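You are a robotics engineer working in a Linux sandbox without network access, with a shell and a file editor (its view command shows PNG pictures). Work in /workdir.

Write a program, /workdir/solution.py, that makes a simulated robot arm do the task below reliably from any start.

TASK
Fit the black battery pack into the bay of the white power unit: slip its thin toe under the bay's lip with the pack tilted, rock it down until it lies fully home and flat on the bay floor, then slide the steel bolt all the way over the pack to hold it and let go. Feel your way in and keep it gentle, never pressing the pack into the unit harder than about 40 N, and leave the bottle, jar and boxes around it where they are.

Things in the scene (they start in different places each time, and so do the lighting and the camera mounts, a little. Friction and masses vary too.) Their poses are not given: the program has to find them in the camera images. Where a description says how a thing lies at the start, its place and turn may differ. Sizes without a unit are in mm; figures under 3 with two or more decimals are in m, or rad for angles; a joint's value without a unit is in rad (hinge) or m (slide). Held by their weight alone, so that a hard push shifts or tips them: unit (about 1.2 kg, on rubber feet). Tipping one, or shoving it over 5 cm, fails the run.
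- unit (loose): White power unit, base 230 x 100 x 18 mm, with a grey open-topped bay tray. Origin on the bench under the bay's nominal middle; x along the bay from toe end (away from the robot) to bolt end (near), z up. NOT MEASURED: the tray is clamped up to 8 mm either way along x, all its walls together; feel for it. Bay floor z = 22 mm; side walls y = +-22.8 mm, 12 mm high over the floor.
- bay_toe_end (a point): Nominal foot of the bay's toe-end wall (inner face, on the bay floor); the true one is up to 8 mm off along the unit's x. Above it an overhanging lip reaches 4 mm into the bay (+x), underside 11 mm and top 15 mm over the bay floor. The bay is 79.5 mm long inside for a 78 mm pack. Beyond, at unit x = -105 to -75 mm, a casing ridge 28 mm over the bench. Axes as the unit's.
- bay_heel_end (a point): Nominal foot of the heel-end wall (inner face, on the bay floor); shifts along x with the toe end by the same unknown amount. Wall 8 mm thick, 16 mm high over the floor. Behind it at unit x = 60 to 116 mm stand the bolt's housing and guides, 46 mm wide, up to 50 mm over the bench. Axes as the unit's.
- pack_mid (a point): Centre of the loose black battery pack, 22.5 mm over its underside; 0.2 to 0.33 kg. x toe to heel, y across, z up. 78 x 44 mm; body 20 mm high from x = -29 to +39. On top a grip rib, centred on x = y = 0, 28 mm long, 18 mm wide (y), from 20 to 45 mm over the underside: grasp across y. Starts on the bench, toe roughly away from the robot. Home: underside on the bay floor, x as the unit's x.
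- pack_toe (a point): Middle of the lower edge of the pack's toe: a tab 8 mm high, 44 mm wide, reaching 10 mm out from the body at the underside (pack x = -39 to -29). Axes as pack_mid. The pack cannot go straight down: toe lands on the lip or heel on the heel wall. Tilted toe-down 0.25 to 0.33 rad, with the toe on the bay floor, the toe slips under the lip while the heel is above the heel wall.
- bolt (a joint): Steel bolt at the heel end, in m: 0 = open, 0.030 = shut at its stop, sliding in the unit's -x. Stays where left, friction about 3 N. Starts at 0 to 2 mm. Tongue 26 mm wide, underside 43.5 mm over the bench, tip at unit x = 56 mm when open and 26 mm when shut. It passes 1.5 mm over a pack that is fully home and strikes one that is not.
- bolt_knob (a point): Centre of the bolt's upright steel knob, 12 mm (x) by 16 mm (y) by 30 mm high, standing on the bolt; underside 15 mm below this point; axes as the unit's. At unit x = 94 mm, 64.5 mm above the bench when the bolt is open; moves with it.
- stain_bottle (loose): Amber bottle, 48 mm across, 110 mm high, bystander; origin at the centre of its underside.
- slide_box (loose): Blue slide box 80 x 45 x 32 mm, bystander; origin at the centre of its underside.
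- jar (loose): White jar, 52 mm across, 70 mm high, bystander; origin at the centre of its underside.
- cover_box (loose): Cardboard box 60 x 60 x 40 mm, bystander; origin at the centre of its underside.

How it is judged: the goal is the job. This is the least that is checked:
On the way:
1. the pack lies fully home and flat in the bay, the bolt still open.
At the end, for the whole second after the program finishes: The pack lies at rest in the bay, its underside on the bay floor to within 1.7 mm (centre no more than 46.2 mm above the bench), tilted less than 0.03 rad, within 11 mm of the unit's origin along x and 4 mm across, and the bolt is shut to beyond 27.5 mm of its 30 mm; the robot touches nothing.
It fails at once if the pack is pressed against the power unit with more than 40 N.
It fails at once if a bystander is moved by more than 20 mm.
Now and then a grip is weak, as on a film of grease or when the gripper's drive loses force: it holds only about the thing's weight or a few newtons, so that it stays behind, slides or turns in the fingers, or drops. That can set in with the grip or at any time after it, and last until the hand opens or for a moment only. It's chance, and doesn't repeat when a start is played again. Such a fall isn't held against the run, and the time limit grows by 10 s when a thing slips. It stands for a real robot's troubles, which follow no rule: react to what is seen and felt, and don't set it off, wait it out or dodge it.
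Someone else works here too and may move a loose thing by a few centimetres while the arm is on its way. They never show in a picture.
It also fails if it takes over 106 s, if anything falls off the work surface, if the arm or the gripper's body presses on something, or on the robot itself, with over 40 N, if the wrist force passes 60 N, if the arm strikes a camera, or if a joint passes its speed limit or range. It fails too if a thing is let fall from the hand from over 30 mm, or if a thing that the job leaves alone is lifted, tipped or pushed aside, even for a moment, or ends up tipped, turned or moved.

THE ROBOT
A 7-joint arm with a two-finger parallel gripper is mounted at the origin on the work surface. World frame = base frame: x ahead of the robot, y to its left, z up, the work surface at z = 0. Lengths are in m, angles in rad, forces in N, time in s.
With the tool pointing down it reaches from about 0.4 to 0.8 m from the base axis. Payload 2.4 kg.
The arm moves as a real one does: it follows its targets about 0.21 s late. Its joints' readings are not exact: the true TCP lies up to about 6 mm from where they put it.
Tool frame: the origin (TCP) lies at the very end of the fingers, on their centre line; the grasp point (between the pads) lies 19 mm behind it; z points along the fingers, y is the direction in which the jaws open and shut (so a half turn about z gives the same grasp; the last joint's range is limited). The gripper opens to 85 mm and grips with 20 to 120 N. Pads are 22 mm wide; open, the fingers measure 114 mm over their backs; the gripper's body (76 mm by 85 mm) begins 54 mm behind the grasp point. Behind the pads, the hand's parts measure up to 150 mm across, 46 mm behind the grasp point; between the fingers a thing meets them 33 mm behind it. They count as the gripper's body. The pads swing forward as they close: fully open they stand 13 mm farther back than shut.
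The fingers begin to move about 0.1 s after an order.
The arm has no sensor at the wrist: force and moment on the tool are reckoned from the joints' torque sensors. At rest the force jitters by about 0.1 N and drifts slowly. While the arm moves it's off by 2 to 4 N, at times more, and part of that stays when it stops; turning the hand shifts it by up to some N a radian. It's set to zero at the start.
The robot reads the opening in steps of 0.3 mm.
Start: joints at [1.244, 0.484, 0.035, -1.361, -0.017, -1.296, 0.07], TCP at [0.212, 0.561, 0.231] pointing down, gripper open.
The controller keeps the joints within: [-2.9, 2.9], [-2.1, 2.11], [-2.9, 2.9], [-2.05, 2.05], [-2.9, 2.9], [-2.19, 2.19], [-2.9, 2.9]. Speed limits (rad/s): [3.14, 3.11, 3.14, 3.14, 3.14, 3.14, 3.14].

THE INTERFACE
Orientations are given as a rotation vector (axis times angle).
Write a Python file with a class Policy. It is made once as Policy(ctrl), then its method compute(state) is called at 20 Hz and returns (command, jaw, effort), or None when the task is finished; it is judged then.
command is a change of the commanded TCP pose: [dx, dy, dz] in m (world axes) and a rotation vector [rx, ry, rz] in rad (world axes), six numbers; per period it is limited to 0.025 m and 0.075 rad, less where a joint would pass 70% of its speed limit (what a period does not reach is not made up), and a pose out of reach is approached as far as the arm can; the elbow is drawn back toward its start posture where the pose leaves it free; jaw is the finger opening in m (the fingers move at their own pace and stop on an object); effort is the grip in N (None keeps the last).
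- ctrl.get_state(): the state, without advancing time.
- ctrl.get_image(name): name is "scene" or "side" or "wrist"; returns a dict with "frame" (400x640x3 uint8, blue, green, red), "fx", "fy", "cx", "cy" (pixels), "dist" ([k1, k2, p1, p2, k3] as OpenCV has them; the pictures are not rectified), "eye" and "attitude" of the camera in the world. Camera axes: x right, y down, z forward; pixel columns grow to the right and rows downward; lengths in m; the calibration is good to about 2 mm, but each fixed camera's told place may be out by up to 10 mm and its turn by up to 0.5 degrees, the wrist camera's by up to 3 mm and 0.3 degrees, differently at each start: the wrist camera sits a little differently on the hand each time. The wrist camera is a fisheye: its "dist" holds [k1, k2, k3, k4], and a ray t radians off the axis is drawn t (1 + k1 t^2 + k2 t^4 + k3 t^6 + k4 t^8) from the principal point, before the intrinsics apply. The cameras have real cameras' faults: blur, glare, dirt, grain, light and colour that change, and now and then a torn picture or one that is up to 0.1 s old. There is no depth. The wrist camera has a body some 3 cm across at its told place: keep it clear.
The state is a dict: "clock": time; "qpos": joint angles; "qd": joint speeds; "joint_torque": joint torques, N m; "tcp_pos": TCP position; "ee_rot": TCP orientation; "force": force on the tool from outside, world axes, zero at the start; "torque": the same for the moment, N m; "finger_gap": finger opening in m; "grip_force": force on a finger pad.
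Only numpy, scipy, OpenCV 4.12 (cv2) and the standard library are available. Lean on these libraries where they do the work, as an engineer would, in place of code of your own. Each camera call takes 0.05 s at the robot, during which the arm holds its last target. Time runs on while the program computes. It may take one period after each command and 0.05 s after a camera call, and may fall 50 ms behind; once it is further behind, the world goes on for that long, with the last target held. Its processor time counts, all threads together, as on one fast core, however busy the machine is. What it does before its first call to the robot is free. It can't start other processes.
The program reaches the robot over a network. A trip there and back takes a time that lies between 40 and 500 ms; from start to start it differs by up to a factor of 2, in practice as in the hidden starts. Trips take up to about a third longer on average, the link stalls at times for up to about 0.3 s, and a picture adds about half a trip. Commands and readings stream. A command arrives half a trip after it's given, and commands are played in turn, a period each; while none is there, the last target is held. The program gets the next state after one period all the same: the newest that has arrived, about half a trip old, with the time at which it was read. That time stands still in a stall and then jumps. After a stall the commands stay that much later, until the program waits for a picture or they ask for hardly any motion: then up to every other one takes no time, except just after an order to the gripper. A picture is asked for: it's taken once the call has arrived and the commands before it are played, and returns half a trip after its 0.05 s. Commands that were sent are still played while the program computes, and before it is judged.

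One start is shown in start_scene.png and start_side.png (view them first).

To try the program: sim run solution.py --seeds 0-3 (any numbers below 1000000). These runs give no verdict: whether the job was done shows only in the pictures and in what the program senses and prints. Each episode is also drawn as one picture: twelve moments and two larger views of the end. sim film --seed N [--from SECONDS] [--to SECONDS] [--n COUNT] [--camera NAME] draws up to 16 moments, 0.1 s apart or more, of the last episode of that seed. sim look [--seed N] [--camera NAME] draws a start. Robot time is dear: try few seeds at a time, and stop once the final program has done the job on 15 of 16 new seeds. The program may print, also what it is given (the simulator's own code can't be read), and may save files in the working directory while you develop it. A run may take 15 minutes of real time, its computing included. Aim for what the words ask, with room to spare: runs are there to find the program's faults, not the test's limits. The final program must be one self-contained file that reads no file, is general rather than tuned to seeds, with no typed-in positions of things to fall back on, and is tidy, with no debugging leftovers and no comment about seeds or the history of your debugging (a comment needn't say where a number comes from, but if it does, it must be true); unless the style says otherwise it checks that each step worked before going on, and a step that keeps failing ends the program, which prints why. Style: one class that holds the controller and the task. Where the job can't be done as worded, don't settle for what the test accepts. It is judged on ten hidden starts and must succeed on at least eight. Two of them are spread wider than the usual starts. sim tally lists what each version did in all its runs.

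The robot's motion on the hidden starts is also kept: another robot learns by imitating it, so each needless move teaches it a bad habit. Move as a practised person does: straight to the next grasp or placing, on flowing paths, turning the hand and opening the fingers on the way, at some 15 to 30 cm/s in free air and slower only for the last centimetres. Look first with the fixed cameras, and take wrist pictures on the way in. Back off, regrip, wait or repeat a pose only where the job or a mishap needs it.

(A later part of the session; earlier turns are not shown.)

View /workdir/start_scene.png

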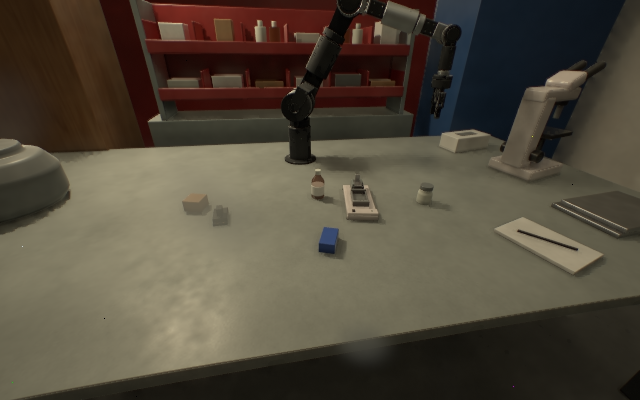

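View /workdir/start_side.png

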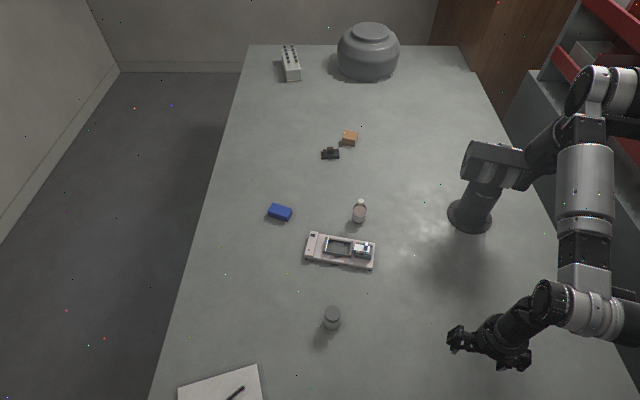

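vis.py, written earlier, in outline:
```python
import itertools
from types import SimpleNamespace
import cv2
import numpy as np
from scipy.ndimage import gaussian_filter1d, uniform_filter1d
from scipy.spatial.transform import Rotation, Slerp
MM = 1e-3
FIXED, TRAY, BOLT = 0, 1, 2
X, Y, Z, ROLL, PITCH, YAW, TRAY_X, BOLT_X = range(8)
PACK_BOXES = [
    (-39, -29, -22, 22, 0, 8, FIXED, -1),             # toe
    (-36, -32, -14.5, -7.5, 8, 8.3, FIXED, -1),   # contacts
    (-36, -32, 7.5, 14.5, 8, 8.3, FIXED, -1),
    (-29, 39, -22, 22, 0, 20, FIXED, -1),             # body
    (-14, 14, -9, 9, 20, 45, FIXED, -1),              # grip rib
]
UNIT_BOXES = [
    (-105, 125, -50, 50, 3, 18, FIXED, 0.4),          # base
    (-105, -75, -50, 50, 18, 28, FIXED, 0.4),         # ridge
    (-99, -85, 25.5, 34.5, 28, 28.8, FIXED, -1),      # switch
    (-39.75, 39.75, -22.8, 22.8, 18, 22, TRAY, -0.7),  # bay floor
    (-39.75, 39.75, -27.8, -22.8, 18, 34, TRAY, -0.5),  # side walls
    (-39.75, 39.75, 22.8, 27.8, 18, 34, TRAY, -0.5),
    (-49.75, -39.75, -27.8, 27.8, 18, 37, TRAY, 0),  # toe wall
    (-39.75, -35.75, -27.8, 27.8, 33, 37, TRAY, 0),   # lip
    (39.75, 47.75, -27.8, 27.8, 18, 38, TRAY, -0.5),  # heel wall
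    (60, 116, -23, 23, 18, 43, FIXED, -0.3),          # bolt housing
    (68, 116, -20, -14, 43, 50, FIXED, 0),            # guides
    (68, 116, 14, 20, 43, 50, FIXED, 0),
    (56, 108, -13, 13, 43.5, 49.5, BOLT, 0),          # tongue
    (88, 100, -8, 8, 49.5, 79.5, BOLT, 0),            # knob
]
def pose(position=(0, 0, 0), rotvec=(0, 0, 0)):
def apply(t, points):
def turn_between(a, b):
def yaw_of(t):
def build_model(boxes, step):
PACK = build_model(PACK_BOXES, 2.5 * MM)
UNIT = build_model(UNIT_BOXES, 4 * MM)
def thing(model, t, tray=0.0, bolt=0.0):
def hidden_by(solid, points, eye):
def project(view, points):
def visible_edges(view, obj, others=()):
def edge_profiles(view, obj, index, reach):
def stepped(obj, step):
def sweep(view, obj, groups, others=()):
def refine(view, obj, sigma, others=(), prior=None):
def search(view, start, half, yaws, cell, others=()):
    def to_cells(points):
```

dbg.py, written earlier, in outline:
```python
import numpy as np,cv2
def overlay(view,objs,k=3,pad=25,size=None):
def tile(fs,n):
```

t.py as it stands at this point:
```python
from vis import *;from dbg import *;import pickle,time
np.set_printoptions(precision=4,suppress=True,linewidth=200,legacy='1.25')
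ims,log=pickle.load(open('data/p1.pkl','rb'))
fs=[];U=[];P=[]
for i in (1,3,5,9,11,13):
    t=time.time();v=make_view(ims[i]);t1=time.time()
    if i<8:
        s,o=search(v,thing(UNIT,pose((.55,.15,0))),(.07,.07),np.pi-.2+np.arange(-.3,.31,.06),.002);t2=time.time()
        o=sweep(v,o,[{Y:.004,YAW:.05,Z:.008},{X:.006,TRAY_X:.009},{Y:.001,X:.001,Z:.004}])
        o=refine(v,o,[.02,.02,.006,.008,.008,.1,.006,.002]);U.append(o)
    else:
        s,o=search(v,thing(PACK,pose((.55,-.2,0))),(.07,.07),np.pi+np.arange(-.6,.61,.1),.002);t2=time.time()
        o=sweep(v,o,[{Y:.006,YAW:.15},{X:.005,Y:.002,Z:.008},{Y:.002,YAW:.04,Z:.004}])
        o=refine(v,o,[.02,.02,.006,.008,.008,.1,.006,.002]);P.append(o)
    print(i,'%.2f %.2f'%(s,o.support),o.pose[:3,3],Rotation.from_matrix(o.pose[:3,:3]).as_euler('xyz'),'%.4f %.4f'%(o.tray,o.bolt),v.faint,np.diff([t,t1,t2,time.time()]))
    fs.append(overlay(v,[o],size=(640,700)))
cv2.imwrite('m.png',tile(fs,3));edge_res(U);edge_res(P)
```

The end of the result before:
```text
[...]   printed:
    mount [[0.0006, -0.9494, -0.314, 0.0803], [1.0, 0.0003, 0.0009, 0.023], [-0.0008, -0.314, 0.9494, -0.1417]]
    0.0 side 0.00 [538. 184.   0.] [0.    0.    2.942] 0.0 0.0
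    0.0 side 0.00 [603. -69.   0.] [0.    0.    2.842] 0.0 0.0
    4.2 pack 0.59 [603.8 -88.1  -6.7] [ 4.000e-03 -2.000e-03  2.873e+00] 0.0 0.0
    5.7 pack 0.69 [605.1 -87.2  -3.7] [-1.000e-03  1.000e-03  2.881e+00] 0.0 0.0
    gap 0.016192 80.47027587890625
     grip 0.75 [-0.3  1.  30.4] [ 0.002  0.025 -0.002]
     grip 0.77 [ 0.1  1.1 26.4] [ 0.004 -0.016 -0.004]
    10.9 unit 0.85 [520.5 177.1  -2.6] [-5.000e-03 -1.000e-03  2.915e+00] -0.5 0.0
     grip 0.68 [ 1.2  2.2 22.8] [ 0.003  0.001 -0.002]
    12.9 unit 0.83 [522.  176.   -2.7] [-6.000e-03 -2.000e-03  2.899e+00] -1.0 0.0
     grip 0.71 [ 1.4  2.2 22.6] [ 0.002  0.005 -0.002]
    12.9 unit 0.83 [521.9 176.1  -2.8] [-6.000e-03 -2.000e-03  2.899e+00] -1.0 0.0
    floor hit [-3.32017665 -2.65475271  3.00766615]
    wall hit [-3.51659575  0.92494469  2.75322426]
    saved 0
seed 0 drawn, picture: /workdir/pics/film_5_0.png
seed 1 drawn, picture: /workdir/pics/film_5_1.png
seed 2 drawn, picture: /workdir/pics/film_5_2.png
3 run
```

View /workdir/pics/film_5_0.png

```bash
cd /workdir; cat > t.py <<'E'
from vis import *;from dbg import *;import pickle,time
np.set_printoptions(precision=2,suppress=True,linewidth=200,legacy='1.25')
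fs=[]
for k in (1,0):
    shots,log=pickle.load(open(f'data/e1_{k}.pkl','rb'))
    W=[s for s in shots if isinstance(s[1],str) and s[1]=='wrist']
    fs+=[W[i][2]['frame'] for i in (1,2,3,4,5,9)]
    _,U,tray,grip=[s for s in shots if s[0]=='est'][0]
    print('---')
    for tag,st,cmd in log[::2]:
        if tag in('align','floor','up','wall'):
            f=lambda T:(apply(np.linalg.inv(U)@T@grip,[-.039,0,0])-[-.03975+tray,0,.022])*1000
            print(tag,'%.2f'%st['clock'],f(cmd),f(pose(st['tcp_pos'],st['ee_rot'])),st['force']@U[:3,:3],st['torque']@U[:3,:3])
cv2.imwrite('m.png',tile(fs,3))
E
python3 t.py
```

View /workdir/m.png

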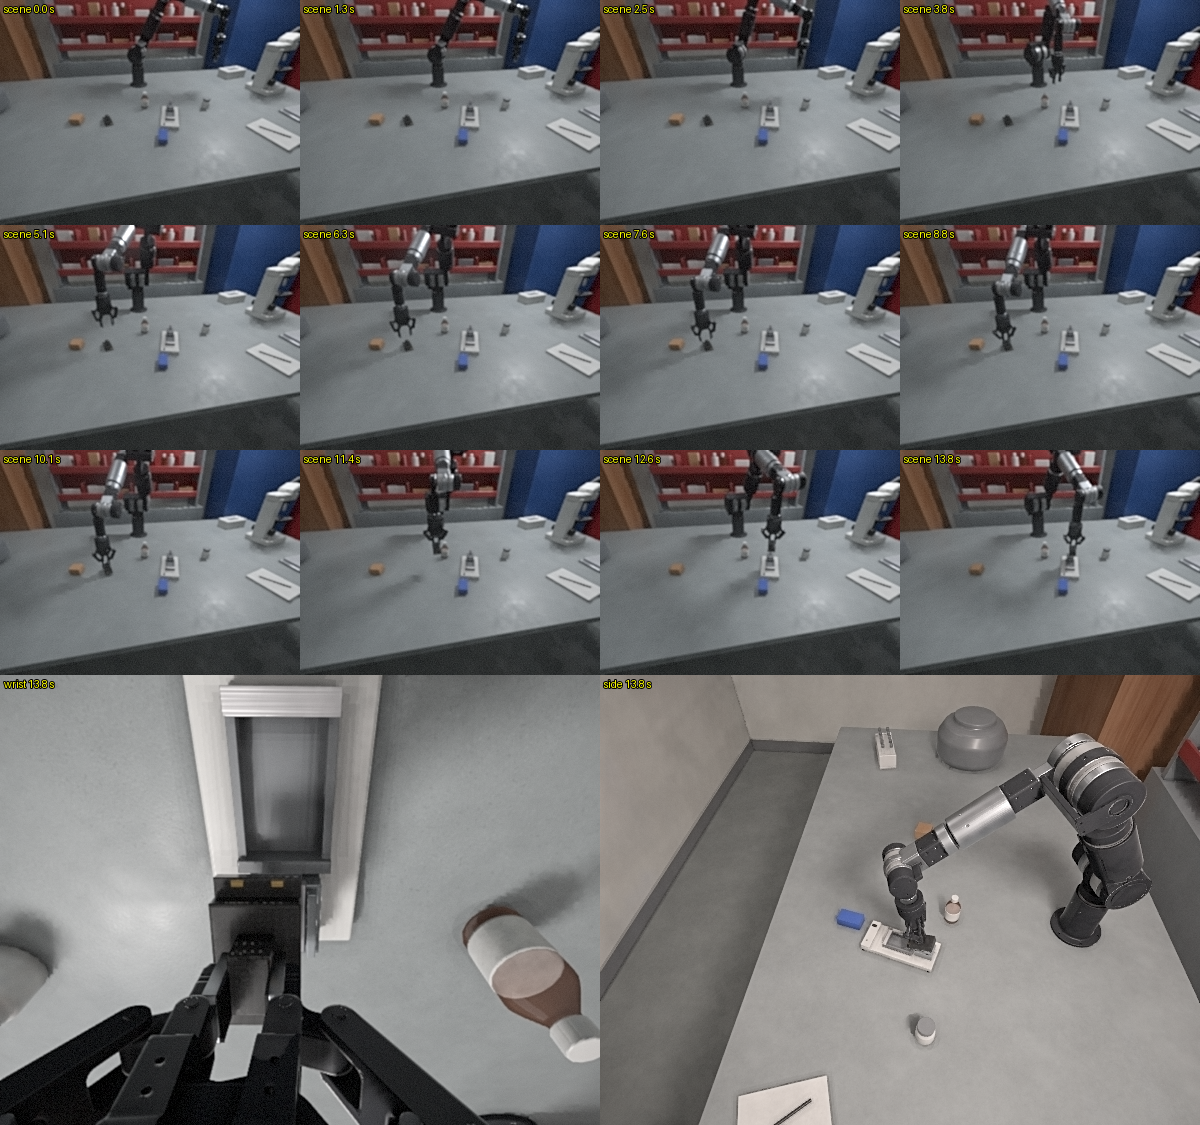

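```text
---
align 11.31 [13.72  1.06 20.29] [14.1   1.21 22.19] [ 3.69  0.   -2.19] [ 0.02  0.23 -0.1 ]
align 11.95 [13.1   0.9  19.73] [13.34  1.22 21.21] [ 3.14  0.09 -2.16] [ 0.02  0.24 -0.08]
align 12.06 [12.07  0.65 18.79] [13.54  1.12 21.09] [ 3.12  0.17 -1.87] [ 0.02  0.26 -0.09]
align 12.13 [10.98  0.37 17.8 ] [13.56  1.11 20.95] [ 3.15  0.22 -1.97] [ 0.03  0.26 -0.09]
align 12.25 [ 9.9   0.1  16.81] [13.35  1.   20.41] [ 3.18 -0.21 -1.75] [ 0.02  0.26 -0.07]
align 12.34 [ 9.18 -0.08 16.16] [12.9   0.83 19.64] [ 3.22 -0.08 -1.41] [ 0.03  0.29 -0.06]
align 12.46 [ 8.96 -0.13 15.96] [12.01  0.53 18.52] [ 3.76 -0.68 -0.72] [ 0.01  0.31 -0.04]
align 12.54 [ 8.96 -0.13 15.96] [11.14  0.32 17.97] [ 3.68 -1.02 -0.78] [-0.    0.31 -0.03]
align 12.66 [ 8.96 -0.13 15.96] [10.01  0.08 17.34] [ 3.8 -1.9 -0.5] [-0.04  0.32  0.05]
align 12.75 [ 8.96 -0.13 15.96] [ 9.44 -0.06 16.99] [ 4.21 -1.69 -0.69] [-0.04  0.29  0.02]
floor 13.12 [ 8.96 -0.13 15.71] [ 8.85 -0.14 16.66] [ 3.66 -1.33 -1.08] [-0.03  0.27 -0.  ]
floor 13.22 [ 8.96 -0.13 15.21] [ 8.83 -0.14 16.66] [ 3.79 -1.22 -1.  ] [-0.03  0.27 -0.01]
floor 13.31 [ 8.96 -0.13 14.71] [ 8.83 -0.12 16.64] [ 3.71 -1.35 -1.01] [-0.03  0.28  0.  ]
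floor 13.41 [ 8.96 -0.13 14.21] [ 8.83 -0.13 16.53] [ 3.77 -1.16 -0.95] [-0.01  0.28 -0.01]
floor 13.52 [ 8.96 -0.13 13.71] [ 8.8  -0.13 16.3 ] [ 3.42 -1.53 -0.72] [-0.03  0.3   0.02]
floor 13.62 [ 8.96 -0.12 13.21] [ 8.75 -0.13 16.04] [ 3.56 -1.28 -1.18] [-0.04  0.28  0.01]
floor 13.69 [ 8.96 -0.12 12.71] [ 8.7  -0.1  15.82] [ 3.31 -1.42 -1.17] [-0.04  0.29  0.02]
floor 13.82 [ 8.96 -0.12 12.21] [ 8.63 -0.07 15.46] [ 2.88 -1.36 -1.76] [-0.06  0.27  0.03]
floor 13.92 [ 8.96 -0.12 11.71] [ 8.54 -0.05 15.18] [ 3.27 -1.8  -2.11] [-0.08  0.21  0.04]
floor 14.02 [ 8.96 -0.12 11.21] [ 8.5  -0.03 14.73] [ 3.06 -1.52 -1.88] [-0.06  0.25  0.04]
floor 14.12 [ 8.97 -0.12 10.71] [ 8.62 -0.07 13.93] [ 3.14 -1.54 -1.75] [-0.05  0.25  0.03]
floor 14.22 [ 8.97 -0.11 10.21] [ 8.74 -0.1  13.16] [ 2.56 -1.54 -1.8 ] [-0.07  0.28  0.05]
floor 14.29 [ 8.97 -0.11  9.71] [ 8.79 -0.11 12.67] [ 3.32 -1.74 -1.6 ] [-0.07  0.25  0.03]
floor 14.43 [ 8.97 -0.11  9.21] [ 8.81 -0.12 11.91] [ 3.51 -1.44 -2.06] [-0.06  0.21  0.01]
floor 14.52 [ 8.97 -0.11  8.71] [ 8.83 -0.13 11.43] [ 3.8  -1.63 -2.08] [-0.06  0.2   0.02]
floor 14.62 [ 8.97 -0.11  8.21] [ 8.83 -0.14 10.93] [ 3.37 -1.74 -2.24] [-0.08  0.21  0.04]
floor 14.70 [ 8.97 -0.1   7.71] [ 8.84 -0.11 10.54] [ 3.18 -1.66 -1.93] [-0.06  0.23  0.04]
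floor 14.81 [ 8.97 -0.1   7.21] [ 8.84 -0.11  9.99] [ 3.24 -1.42 -1.94] [-0.06  0.25  0.03]
floor 14.91 [ 8.97 -0.1   6.71] [ 8.84 -0.11  9.49] [ 3.55 -2.06 -1.81] [-0.09  0.24  0.06]
floor 15.03 [ 8.97 -0.1   6.21] [ 8.84 -0.12  8.91] [ 3.5  -1.13 -1.8 ] [-0.04  0.23 -0.  ]
floor 15.11 [ 8.97 -0.1   5.71] [ 8.85 -0.11  8.48] [ 3.86 -0.65 -1.45] [-0.01  0.24 -0.04]
floor 15.22 [ 8.97 -0.1   5.21] [ 8.85 -0.12  7.94] [ 3.69 -0.89 -1.88] [-0.03  0.23 -0.03]
floor 15.32 [ 8.97 -0.09  4.71] [ 8.85 -0.1   7.45] [ 3.47 -1.09 -2.36] [-0.05  0.2  -0.02]
floor 15.42 [ 8.97 -0.09  4.21] [ 8.84 -0.1   6.94] [ 3.39 -0.82 -1.91] [-0.02  0.23 -0.02]
floor 15.53 [ 8.97 -0.09  3.71] [ 8.85 -0.11  6.41] [ 3.45 -0.72 -2.12] [-0.03  0.22 -0.03]
floor 15.62 [ 8.97 -0.09  3.21] [ 8.85 -0.1   5.9 ] [ 3.85 -0.61 -2.41] [-0.03  0.18 -0.04]
floor 15.72 [ 8.97 -0.09  2.71] [ 8.85 -0.09  5.45] [ 3.83 -0.76 -2.34] [-0.03  0.19 -0.04]
floor 15.82 [ 8.97 -0.09  2.21] [ 8.85 -0.09  4.95] [ 3.95 -1.25 -2.62] [-0.07  0.16 -0.01]
floor 15.90 [ 8.97 -0.08  1.71] [ 8.86 -0.09  4.53] [ 4.39 -1.31 -2.72] [-0.07  0.13 -0.02]
floor 16.02 [ 8.98 -0.08  1.21] [ 8.85 -0.11  3.95] [ 4.72 -1.13 -1.86] [-0.05  0.17 -0.03]
floor 16.12 [ 8.98 -0.08  0.71] [ 8.85 -0.1   3.44] [ 4.52 -0.69 -1.87] [-0.02  0.19 -0.06]
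floor 16.20 [ 8.98 -0.08  0.21] [ 8.85 -0.09  3.03] [ 4.78 -0.79 -1.7 ] [-0.02  0.18 -0.05]
floor 16.28 [ 8.98 -0.08 -0.29] [ 8.84 -0.1   2.62] [ 4.4  -1.17 -1.75] [-0.04  0.2  -0.02]
floor 16.42 [ 8.98 -0.07 -0.79] [ 8.85 -0.1   1.95] [ 4.38 -0.63 -1.51] [-0.    0.21 -0.07]
floor 16.52 [ 8.98 -0.07 -1.29] [ 8.85 -0.1   1.44] [ 4.42 -0.94 -1.61] [-0.02  0.21 -0.04]
floor 16.62 [ 8.98 -0.07 -1.79] [ 8.86 -0.07  0.95] [ 4.15 -1.34 -1.34] [-0.03  0.23 -0.01]
floor 16.72 [ 8.98 -0.07 -2.29] [ 8.85 -0.09  0.46] [ 4.56 -1.19 -1.07] [-0.02  0.23 -0.04]
floor 16.82 [ 8.98 -0.07 -2.79] [ 8.86 -0.08 -0.04] [ 4.61 -0.95 -1.3 ] [-0.02  0.2  -0.05]
floor 16.93 [ 8.98 -0.07 -3.04] [ 8.94 -0.07 -0.51] [ 4.56 -1.15 -0.26] [-0.05  0.13 -0.03]
floor 17.00 [ 8.98 -0.07 -3.04] [ 8.91  0.02 -0.8 ] [ 4.77 -1.08 -0.16] [-0.05  0.12 -0.03]
floor 17.12 [ 8.98 -0.07 -3.04] [ 8.87  0.   -1.43] [ 4.4  -1.1  -0.26] [-0.04  0.14 -0.02]
floor 17.21 [ 8.98 -0.07 -3.04] [ 8.87 -0.06 -1.89] [ 4.23 -1.89 -0.28] [-0.07  0.18  0.03]
floor 17.31 [ 8.98 -0.07 -3.04] [ 8.94 -0.06 -2.18] [ 4.59 -1.53  0.27] [-0.08  0.07  0.01]
floor 17.41 [ 8.98 -0.07 -3.04] [ 9.04 -0.06 -2.24] [ 4.68 -1.6   0.25] [-0.1   0.03  0.  ]
floor 17.52 [ 8.98 -0.07 -3.04] [ 9.07 -0.05 -2.28] [ 4.79 -1.5   0.59] [-0.09 -0.01 -0.  ]
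floor 17.62 [ 8.98 -0.07 -3.04] [ 9.1  -0.04 -2.32] [ 4.96 -1.7   0.77] [-0.11 -0.05  0.01]
floor 17.70 [ 8.98 -0.07 -3.04] [ 9.11 -0.04 -2.34] [ 5.05 -1.73  0.8 ] [-0.11 -0.08  0.01]
floor 17.82 [ 8.98 -0.07 -3.04] [ 9.11 -0.03 -2.37] [ 5.33 -2.    1.25] [-0.13 -0.15  0.03]
floor 17.92 [ 8.98 -0.07 -3.04] [ 9.13 -0.05 -2.4 ] [ 5.29 -1.94  1.47] [-0.12 -0.15  0.02]
floor 18.00 [ 8.98 -0.07 -3.04] [ 9.13 -0.04 -2.42] [ 5.55 -1.96  1.58] [-0.13 -0.19  0.03]
floor 18.12 [ 8.98 -0.07 -3.04] [ 9.15 -0.03 -2.47] [ 5.85 -1.8   1.93] [-0.13 -0.26  0.  ]
floor 18.22 [ 8.98 -0.07 -3.04] [ 9.14 -0.03 -2.5 ] [ 6.09 -1.73  2.23] [-0.11 -0.3  -0.  ]
floor 18.32 [ 8.98 -0.07 -3.04] [ 9.15 -0.05 -2.53] [ 6.2  -1.59  2.17] [-0.1  -0.31  0.  ]
floor 18.42 [ 8.98 -0.07 -3.04] [ 9.12 -0.03 -2.53] [ 6.35 -1.62  2.34] [-0.1  -0.33  0.  ]
up 18.50 [ 8.98 -0.07 -2.98] [ 9.12 -0.03 -2.56] [ 6.64 -1.66  2.63] [-0.11 -0.39  0.01]
up 18.88 [ 8.98 -0.07 -2.71] [ 9.08 -0.04 -2.62] [ 6.57 -1.24  2.57] [-0.05 -0.4  -0.01]
up 18.98 [ 8.98 -0.07 -2.21] [ 9.08 -0.04 -2.65] [ 6.77 -1.1   2.81] [-0.05 -0.45 -0.02]
up 19.07 [ 8.98 -0.07 -1.54] [ 9.08 -0.03 -2.65] [ 6.78 -0.97  2.85] [-0.03 -0.45 -0.03]
up 19.18 [ 8.98 -0.07 -0.87] [ 9.04 -0.05 -2.6 ] [ 6.91 -0.81  1.78] [ 0.   -0.43 -0.02]
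up 19.27 [ 8.98 -0.08 -0.37] [ 8.88 -0.09 -2.41] [ 5.53 -0.13 -0.19] [ 0.09 -0.2  -0.03]
up 19.38 [ 8.98 -0.08 -0.09] [ 8.59 -0.22 -2.03] [ 4.   -0.37 -1.42] [ 0.05  0.01 -0.02]
up 19.48 [ 8.98 -0.08 -0.04] [ 8.26 -0.31 -1.5 ] [ 3.92  0.07 -1.88] [ 0.04  0.1  -0.07]
up 19.58 [ 8.98 -0.08 -0.04] [ 8.31 -0.43 -0.88] [ 3.36 -0.11 -1.9 ] [ 0.01  0.23 -0.07]
up 19.68 [ 8.98 -0.08 -0.04] [ 8.67 -0.53 -0.37] [ 4.   -0.66 -1.47] [-0.01  0.22 -0.05]
up 19.78 [ 8.98 -0.08 -0.04] [ 8.95 -0.6   0.01] [ 4.12 -0.42 -2.01] [-0.03  0.18 -0.08]
up 19.88 [ 8.98 -0.08 -0.04] [ 9.02 -0.35  0.26] [ 4.1  -0.04 -2.4 ] [-0.    0.15 -0.1 ]
up 19.99 [ 8.98 -0.08 -0.04] [ 8.93 -0.1   0.46] [ 3.94 -0.15 -2.17] [ 0.01  0.19 -0.08]
up 20.08 [ 8.98 -0.08 -0.04] [8.94 0.01 0.54] [ 4.17 -0.2  -2.26] [-0.    0.16 -0.1 ]
up 20.18 [ 8.98 -0.08 -0.04] [ 8.92 -0.04  0.56] [ 4.06 -0.31 -2.23] [-0.    0.18 -0.08]
up 20.28 [ 8.98 -0.08 -0.04] [ 8.83 -0.19  0.58] [ 4.19 -0.19 -2.41] [-0.    0.15 -0.09]
up 20.37 [ 8.98 -0.08 -0.04] [ 8.82 -0.17  0.6 ] [ 4.13 -0.21 -2.51] [-0.01  0.14 -0.08]
up 20.47 [ 8.98 -0.08 -0.04] [ 8.84 -0.15  0.61] [ 4.09 -0.16 -2.57] [-0.02  0.14 -0.08]
wall 20.58 [ 8.78 -0.08 -0.04] [ 8.85 -0.05  0.63] [ 3.98 -0.1  -2.21] [ 0.01  0.17 -0.08]
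wall 20.68 [ 8.38 -0.08 -0.04] [ 8.83 -0.06  0.65] [ 3.93  0.08 -2.09] [ 0.01  0.19 -0.11]
wall 20.75 [ 7.98 -0.08 -0.04] [ 8.83 -0.08  0.64] [ 4.07  0.11 -2.  ] [ 0.02  0.18 -0.1 ]
wall 20.88 [ 7.58 -0.08 -0.04] [ 8.8  -0.11  0.64] [ 4.08  0.14 -2.35] [ 0.01  0.17 -0.1 ]
wall 20.98 [ 7.18 -0.08 -0.04] [ 8.51 -0.12  0.88] [ 3.7  -0.03 -1.84] [ 0.01  0.21 -0.09]
wall 21.07 [ 6.78 -0.08 -0.04] [ 8.18 -0.03  1.13] [ 4.03  0.21 -2.36] [ 0.02  0.17 -0.11]
wall 21.19 [ 6.38 -0.08 -0.04] [7.78 0.03 1.55] [ 3.92  0.26 -2.27] [-0.01  0.04 -0.11]
wall 21.28 [ 5.98 -0.08 -0.04] [7.48 0.1  1.59] [ 4.38 -0.13 -1.98] [-0.01 -0.05 -0.08]
wall 21.38 [ 5.58 -0.08 -0.04] [7.12 0.12 1.26] [ 4.64 -0.08 -1.55] [ 0.02 -0.02 -0.08]
wall 21.46 [ 5.18 -0.08 -0.04] [6.85 0.06 1.02] [ 4.77 -0.5  -1.42] [ 0.   -0.02 -0.05]
wall 21.59 [ 4.78 -0.08 -0.04] [ 6.37 -0.01  0.78] [ 4.45 -0.3  -0.93] [ 0.01 -0.06 -0.06]
wall 21.68 [ 4.38 -0.08 -0.04] [6.28 0.   0.78] [ 5.53 -0.51  0.06] [-0.01 -0.23 -0.06]
wall 21.79 [ 3.98 -0.08 -0.04] [6.06 0.01 0.83] [ 5.93 -0.75  0.88] [-0.05 -0.43 -0.04]
wall 21.89 [ 3.98 -0.08 -0.04] [5.78 0.04 0.88] [ 7.31 -0.95  2.29] [-0.08 -0.63 -0.04]
wall 21.99 [ 3.98 -0.08 -0.04] [5.41 0.06 0.93] [ 8.27 -1.1   2.76] [-0.13 -0.85 -0.07]
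wall 22.08 [ 3.98 -0.08 -0.04] [4.95 0.08 0.93] [ 8.15 -1.25  3.67] [-0.17 -0.88 -0.07]
wall 22.18 [ 3.98 -0.08 -0.04] [4.44 0.06 0.9 ] [ 7.96 -1.26  3.62] [-0.11 -0.82 -0.05]
wall 22.28 [ 3.98 -0.08 -0.04] [4.18 0.06 0.85] [ 7.48 -0.75  3.55] [-0.09 -0.69 -0.08]
wall 22.38 [ 3.98 -0.08 -0.04] [4.08 0.04 0.79] [ 6.98 -0.52  3.09] [-0.03 -0.57 -0.05]
wall 22.46 [ 3.98 -0.08 -0.04] [4.05 0.03 0.76] [ 6.97 -0.3   3.01] [ 0.   -0.59 -0.06]
wall 22.59 [ 3.98 -0.08 -0.04] [4.01 0.03 0.74] [ 7.26 -0.47  3.49] [ 0.02 -0.63 -0.05]
wall 22.68 [ 3.98 -0.08 -0.04] [4.   0.03 0.74] [ 7.42 -0.47  3.65] [ 0.02 -0.67 -0.05]
wall 22.78 [ 3.98 -0.08 -0.04] [4.   0.03 0.74] [ 7.65 -0.34  3.89] [ 0.05 -0.72 -0.04]
wall 22.88 [ 3.98 -0.08 -0.04] [3.98 0.03 0.75] [ 7.79 -0.31  4.1 ] [ 0.06 -0.76 -0.05]
wall 22.98 [ 3.98 -0.08 -0.04] [3.98 0.04 0.74] [ 8.08 -0.42  4.08] [ 0.02 -0.82 -0.04]
wall 23.09 [ 3.98 -0.08 -0.04] [3.97 0.01 0.73] [ 8.47 -0.53  4.45] [ 0.05 -0.88 -0.03]
wall 23.18 [ 3.98 -0.08 -0.04] [3.74 0.01 0.7 ] [ 7.78 -0.71  4.05] [ 0.03 -0.74 -0.  ]
wall 23.28 [ 3.98 -0.08 -0.04] [ 3.64 -0.    0.67] [ 7.48 -0.36  3.99] [ 0.09 -0.73 -0.01]
---
align 13.64 [11.66 -0.24 25.87] [11.68 -0.32 27.08] [ 2.09  2.55 -2.28] [-0.1   0.42 -0.17]
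align 13.73 [11.35 -0.24 24.69] [11.69 -0.32 27.08] [ 2.08  2.51 -2.23] [-0.1   0.4  -0.17]
align 13.84 [10.86 -0.24 22.84] [11.7  -0.31 27.05] [ 1.99  2.55 -2.34] [-0.11  0.4  -0.16]
align 13.94 [10.25 -0.24 20.55] [11.75 -0.28 26.92] [ 1.92  2.5  -2.45] [-0.12  0.4  -0.15]
align 14.03 [ 9.69 -0.24 18.43] [11.94 -0.15 26.32] [ 2.18  2.36 -2.69] [-0.13  0.41 -0.17]
align 14.14 [ 9.31 -0.25 16.98] [11.84  0.56 24.85] [ 1.64  1.84 -2.05] [-0.05  0.35 -0.11]
align 14.22 [ 9.11 -0.25 16.2 ] [10.87  0.75 23.68] [ 1.49  1.67 -2.64] [-0.07  0.4  -0.12]
align 14.34 [ 9.07 -0.25 16.06] [10.21  0.18 21.61] [ 1.85  1.32 -2.85] [-0.08  0.41 -0.15]
align 14.43 [ 9.07 -0.25 16.06] [ 9.81  0.07 19.99] [ 1.5   1.84 -2.53] [-0.08  0.4  -0.12]
align 14.53 [ 9.07 -0.25 16.06] [ 9.37  0.04 18.3 ] [ 1.87  2.04 -2.68] [-0.08  0.42 -0.15]
floor 14.63 [ 9.07 -0.25 15.97] [ 9.1  -0.02 17.36] [ 1.43  1.33 -2.19] [-0.03  0.41 -0.12]
floor 15.01 [ 9.07 -0.24 15.56] [ 8.97 -0.33 16.86] [ 1.72  1.52 -2.49] [-0.07  0.41 -0.15]
floor 15.12 [ 9.07 -0.24 15.06] [ 8.98 -0.34 16.81] [ 2.08  1.5  -2.51] [-0.08  0.42 -0.17]
floor 15.24 [ 9.07 -0.24 14.56] [ 8.99 -0.34 16.77] [ 1.94  1.52 -2.38] [-0.06  0.43 -0.16]
floor 15.36 [ 9.07 -0.23 14.06] [ 9.01 -0.34 16.65] [ 1.94  1.25 -2.19] [-0.06  0.41 -0.14]
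floor 15.44 [ 9.07 -0.23 13.56] [ 9.1  -0.33 16.47] [ 1.56  1.25 -1.51] [-0.04  0.42 -0.13]
floor 15.52 [ 9.07 -0.23 13.06] [ 9.14 -0.25 16.24] [ 2.03  1.81 -1.57] [ 0.17  0.42 -0.14]
floor 15.66 [ 9.06 -0.22 12.56] [ 8.94 -0.1  15.76] [ 2.5   2.59 -1.65] [ 0.3   0.36 -0.13]
floor 15.76 [ 9.06 -0.22 12.06] [ 8.74 -0.1  15.41] [ 2.96  3.72 -1.16] [ 0.43  0.26 -0.12]
floor 15.86 [ 9.06 -0.22 11.56] [ 8.79 -0.07 14.97] [ 3.66  3.9  -0.32] [ 0.56  0.15 -0.11]
floor 15.94 [ 9.06 -0.21 11.06] [ 8.94  0.02 14.42] [ 3.87  3.97 -0.03] [ 0.6   0.11 -0.11]
floor 16.02 [ 9.06 -0.21 10.81] [ 9.07  0.06 13.95] [4.03 4.68 0.83] [ 0.68  0.06 -0.1 ]
floor 16.16 [ 9.06 -0.21 10.81] [ 9.26  0.08 13.15] [4.64 5.1  0.96] [ 0.74 -0.11 -0.07]
floor 16.25 [ 9.06 -0.21 10.81] [ 9.39  0.09 12.65] [4.45 5.56 1.16] [ 0.79 -0.27 -0.  ]
floor 16.36 [ 9.06 -0.21 10.81] [ 9.47  0.11 12.  ] [ 4.71  5.7  -0.18] [ 0.8  -0.29  0.  ]
floor 16.44 [ 9.06 -0.21 10.81] [ 9.48  0.12 11.59] [ 4.48  5.42 -0.69] [ 0.79 -0.26  0.02]
floor 16.55 [ 9.06 -0.21 10.81] [ 9.47  0.13 11.39] [ 4.25  5.67 -0.34] [ 0.8  -0.3   0.04]
floor 16.62 [ 9.06 -0.21 10.81] [ 9.46  0.12 11.37] [ 4.67  5.58 -0.22] [ 0.81 -0.3   0.02]
floor 16.75 [ 9.06 -0.21 10.81] [ 9.46  0.12 11.34] [ 4.56  5.79 -0.44] [ 0.79 -0.3   0.03]
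floor 16.79 [ 9.06 -0.21 10.81] [ 9.46  0.12 11.33] [ 4.51  5.82 -0.33] [ 0.79 -0.3   0.02]
floor 16.93 [ 9.06 -0.21 10.81] [ 9.48  0.13 11.31] [ 4.63  5.9  -0.3 ] [ 0.79 -0.28  0.02]
floor 17.06 [ 9.06 -0.21 10.81] [ 9.48  0.12 11.29] [ 4.47  5.89 -0.47] [ 0.78 -0.28  0.02]
floor 17.15 [ 9.06 -0.21 10.81] [ 9.48  0.13 11.29] [ 4.58  5.78 -0.46] [ 0.77 -0.28  0.02]
floor 17.19 [ 9.06 -0.21 10.81] [ 9.47  0.12 11.29] [ 4.51  5.85 -0.5 ] [ 0.77 -0.27  0.01]
floor 17.35 [ 9.06 -0.21 10.81] [ 9.47  0.12 11.27] [ 4.61  5.83 -0.37] [ 0.79 -0.3   0.01]
floor 17.46 [ 9.06 -0.21 10.81] [ 9.46  0.12 11.26] [ 4.67  5.92 -0.66] [ 0.78 -0.3   0.02]
up 17.55 [ 9.06 -0.21 10.86] [ 9.47  0.12 11.25] [ 4.83  5.97 -0.56] [ 0.79 -0.33  0.02]
up 17.94 [ 9.06 -0.21 11.14] [ 9.46  0.11 11.24] [ 5.09  6.15 -0.43] [ 0.83 -0.39  0.03]
up 18.05 [ 9.06 -0.22 11.64] [ 9.44  0.11 11.25] [ 4.99  6.1  -0.6 ] [ 0.83 -0.37  0.03]
up 18.13 [ 9.06 -0.22 12.31] [ 9.48  0.12 11.2 ] [ 4.53  5.75 -0.69] [ 0.79 -0.26  0.02]
up 18.24 [ 9.07 -0.23 12.98] [ 9.48  0.12 11.19] [ 4.5   5.69 -0.37] [ 0.81 -0.29  0.02]
up 18.36 [ 9.07 -0.23 13.48] [ 9.46  0.13 11.19] [ 4.67  5.8  -0.41] [ 0.83 -0.29  0.01]
up 18.46 [ 9.07 -0.23 13.75] [ 9.48  0.12 11.19] [ 4.66  5.82 -0.38] [ 0.84 -0.28  0.02]
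up 18.56 [ 9.07 -0.23 13.81] [ 9.48  0.13 11.19] [ 4.31  5.58 -0.92] [ 0.79 -0.17 -0.  ]
up 18.66 [ 9.07 -0.23 13.81] [ 9.47  0.14 11.33] [ 3.32  5.18 -3.76] [0.71 0.04 0.  ]
up 18.74 [ 9.07 -0.23 13.81] [ 9.54  0.13 11.9 ] [ 2.94  4.59 -3.69] [ 0.63  0.19 -0.04]
up 18.86 [ 9.07 -0.23 13.81] [ 9.46  0.08 12.98] [ 2.42  4.35 -3.18] [ 0.67  0.3  -0.04]
up 18.94 [ 9.07 -0.23 13.81] [ 9.23  0.03 13.67] [ 2.71  4.47 -3.42] [ 0.71  0.26 -0.05]
up 18.97 [ 9.07 -0.23 13.81] [ 9.18  0.03 13.8 ] [ 2.96  4.26 -3.51] [ 0.7   0.27 -0.06]
up 19.15 [ 9.07 -0.23 13.81] [ 9.04 -0.03 14.26] [ 3.32  4.56 -3.69] [ 0.69  0.25 -0.08]
up 19.23 [ 9.07 -0.23 13.81] [ 9.01 -0.04 14.33] [ 3.24  4.53 -3.83] [ 0.7   0.24 -0.07]
up 19.35 [ 9.07 -0.23 13.81] [ 8.98 -0.08 14.4 ] [ 3.14  4.92 -3.81] [ 0.78  0.24 -0.07]
up 19.47 [ 9.07 -0.23 13.81] [ 8.98 -0.09 14.41] [ 3.01  4.88 -3.8 ] [ 0.79  0.23 -0.05]
up 19.57 [ 9.07 -0.23 13.81] [ 8.97 -0.09 14.43] [ 3.28  4.99 -4.1 ] [ 0.81  0.24 -0.06]
wall 19.66 [ 8.87 -0.23 13.81] [ 8.97 -0.09 14.44] [ 3.25  5.08 -3.91] [ 0.81  0.23 -0.06]
wall 19.75 [ 8.47 -0.23 13.81] [ 8.97 -0.11 14.45] [ 3.22  5.23 -4.03] [ 0.83  0.24 -0.06]
wall 19.85 [ 8.07 -0.23 13.81] [ 8.98 -0.12 14.45] [ 3.26  5.31 -4.09] [ 0.84  0.24 -0.05]
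wall 19.96 [ 7.67 -0.23 13.81] [ 8.96 -0.12 14.46] [ 3.22  5.17 -4.06] [ 0.84  0.23 -0.05]
wall 20.06 [ 7.27 -0.23 13.81] [ 8.87 -0.17 14.62] [ 3.97  5.77 -4.22] [ 0.86  0.11 -0.05]
wall 20.14 [ 6.87 -0.23 13.81] [ 8.73 -0.26 14.83] [ 4.58  5.6  -4.11] [ 0.78  0.   -0.06]
wall 20.25 [ 6.47 -0.23 13.81] [ 8.39 -0.66 15.17] [ 5.14  5.26 -4.3 ] [ 0.67 -0.12 -0.07]
wall 20.36 [ 6.07 -0.23 13.81] [ 8.09 -0.9  15.45] [ 6.13  5.19 -3.94] [ 0.55 -0.31 -0.09]
wall 20.47 [ 5.87 -0.23 13.81] [ 8.01 -0.94 15.34] [ 7.01  5.05 -1.32] [ 0.53 -0.64 -0.06]
wall 20.56 [ 5.87 -0.23 13.81] [ 7.97 -0.94 15.33] [ 7.59  5.23 -0.87] [ 0.55 -0.81 -0.05]
wall 20.67 [ 5.87 -0.23 13.81] [ 7.93 -0.94 15.34] [ 8.36  5.41 -0.41] [ 0.59 -0.99 -0.04]
wall 20.75 [ 5.87 -0.23 13.81] [ 7.49 -1.15 15.34] [ 7.89  4.76 -1.08] [ 0.42 -0.79 -0.09]
wall 20.87 [ 5.87 -0.23 13.81] [ 7.08 -1.36 15.34] [ 7.78  5.03 -0.83] [ 0.39 -0.83 -0.08]
wall 20.97 [ 5.87 -0.23 13.81] [ 6.96 -1.42 15.33] [ 7.87  4.76 -0.7 ] [ 0.41 -0.83 -0.08]
wall 21.06 [ 5.87 -0.23 13.81] [ 6.92 -1.44 15.33] [ 7.72  4.24 -1.02] [ 0.38 -0.8  -0.08]
wall 21.17 [ 5.87 -0.23 13.81] [ 6.93 -1.44 15.34] [ 7.78  4.38 -0.87] [ 0.39 -0.81 -0.08]
wall 21.27 [ 5.87 -0.23 13.81] [ 6.92 -1.45 15.34] [ 7.83  4.4  -0.96] [ 0.4  -0.8  -0.08]
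wall 21.33 [ 5.87 -0.23 13.81] [ 6.93 -1.44 15.33] [ 7.86  4.32 -0.9 ] [ 0.39 -0.8  -0.08]
wall 21.47 [ 5.87 -0.23 13.81] [ 6.92 -1.43 15.33] [ 7.86  4.34 -1.  ] [ 0.41 -0.82 -0.08]
wall 21.56 [ 5.87 -0.23 13.81] [ 6.93 -1.44 15.33] [ 7.88  4.36 -0.92] [ 0.4  -0.81 -0.09]
wall 21.64 [ 5.87 -0.23 13.81] [ 6.93 -1.44 15.33] [ 7.78  4.36 -0.91] [ 0.41 -0.82 -0.08]
wall 21.77 [ 5.87 -0.23 13.81] [ 6.92 -1.45 15.34] [ 7.84  4.39 -0.88] [ 0.42 -0.82 -0.07]
wall 21.84 [ 5.87 -0.23 13.81] [ 6.91 -1.43 15.34] [ 7.79  4.44 -0.86] [ 0.41 -0.83 -0.08]
```

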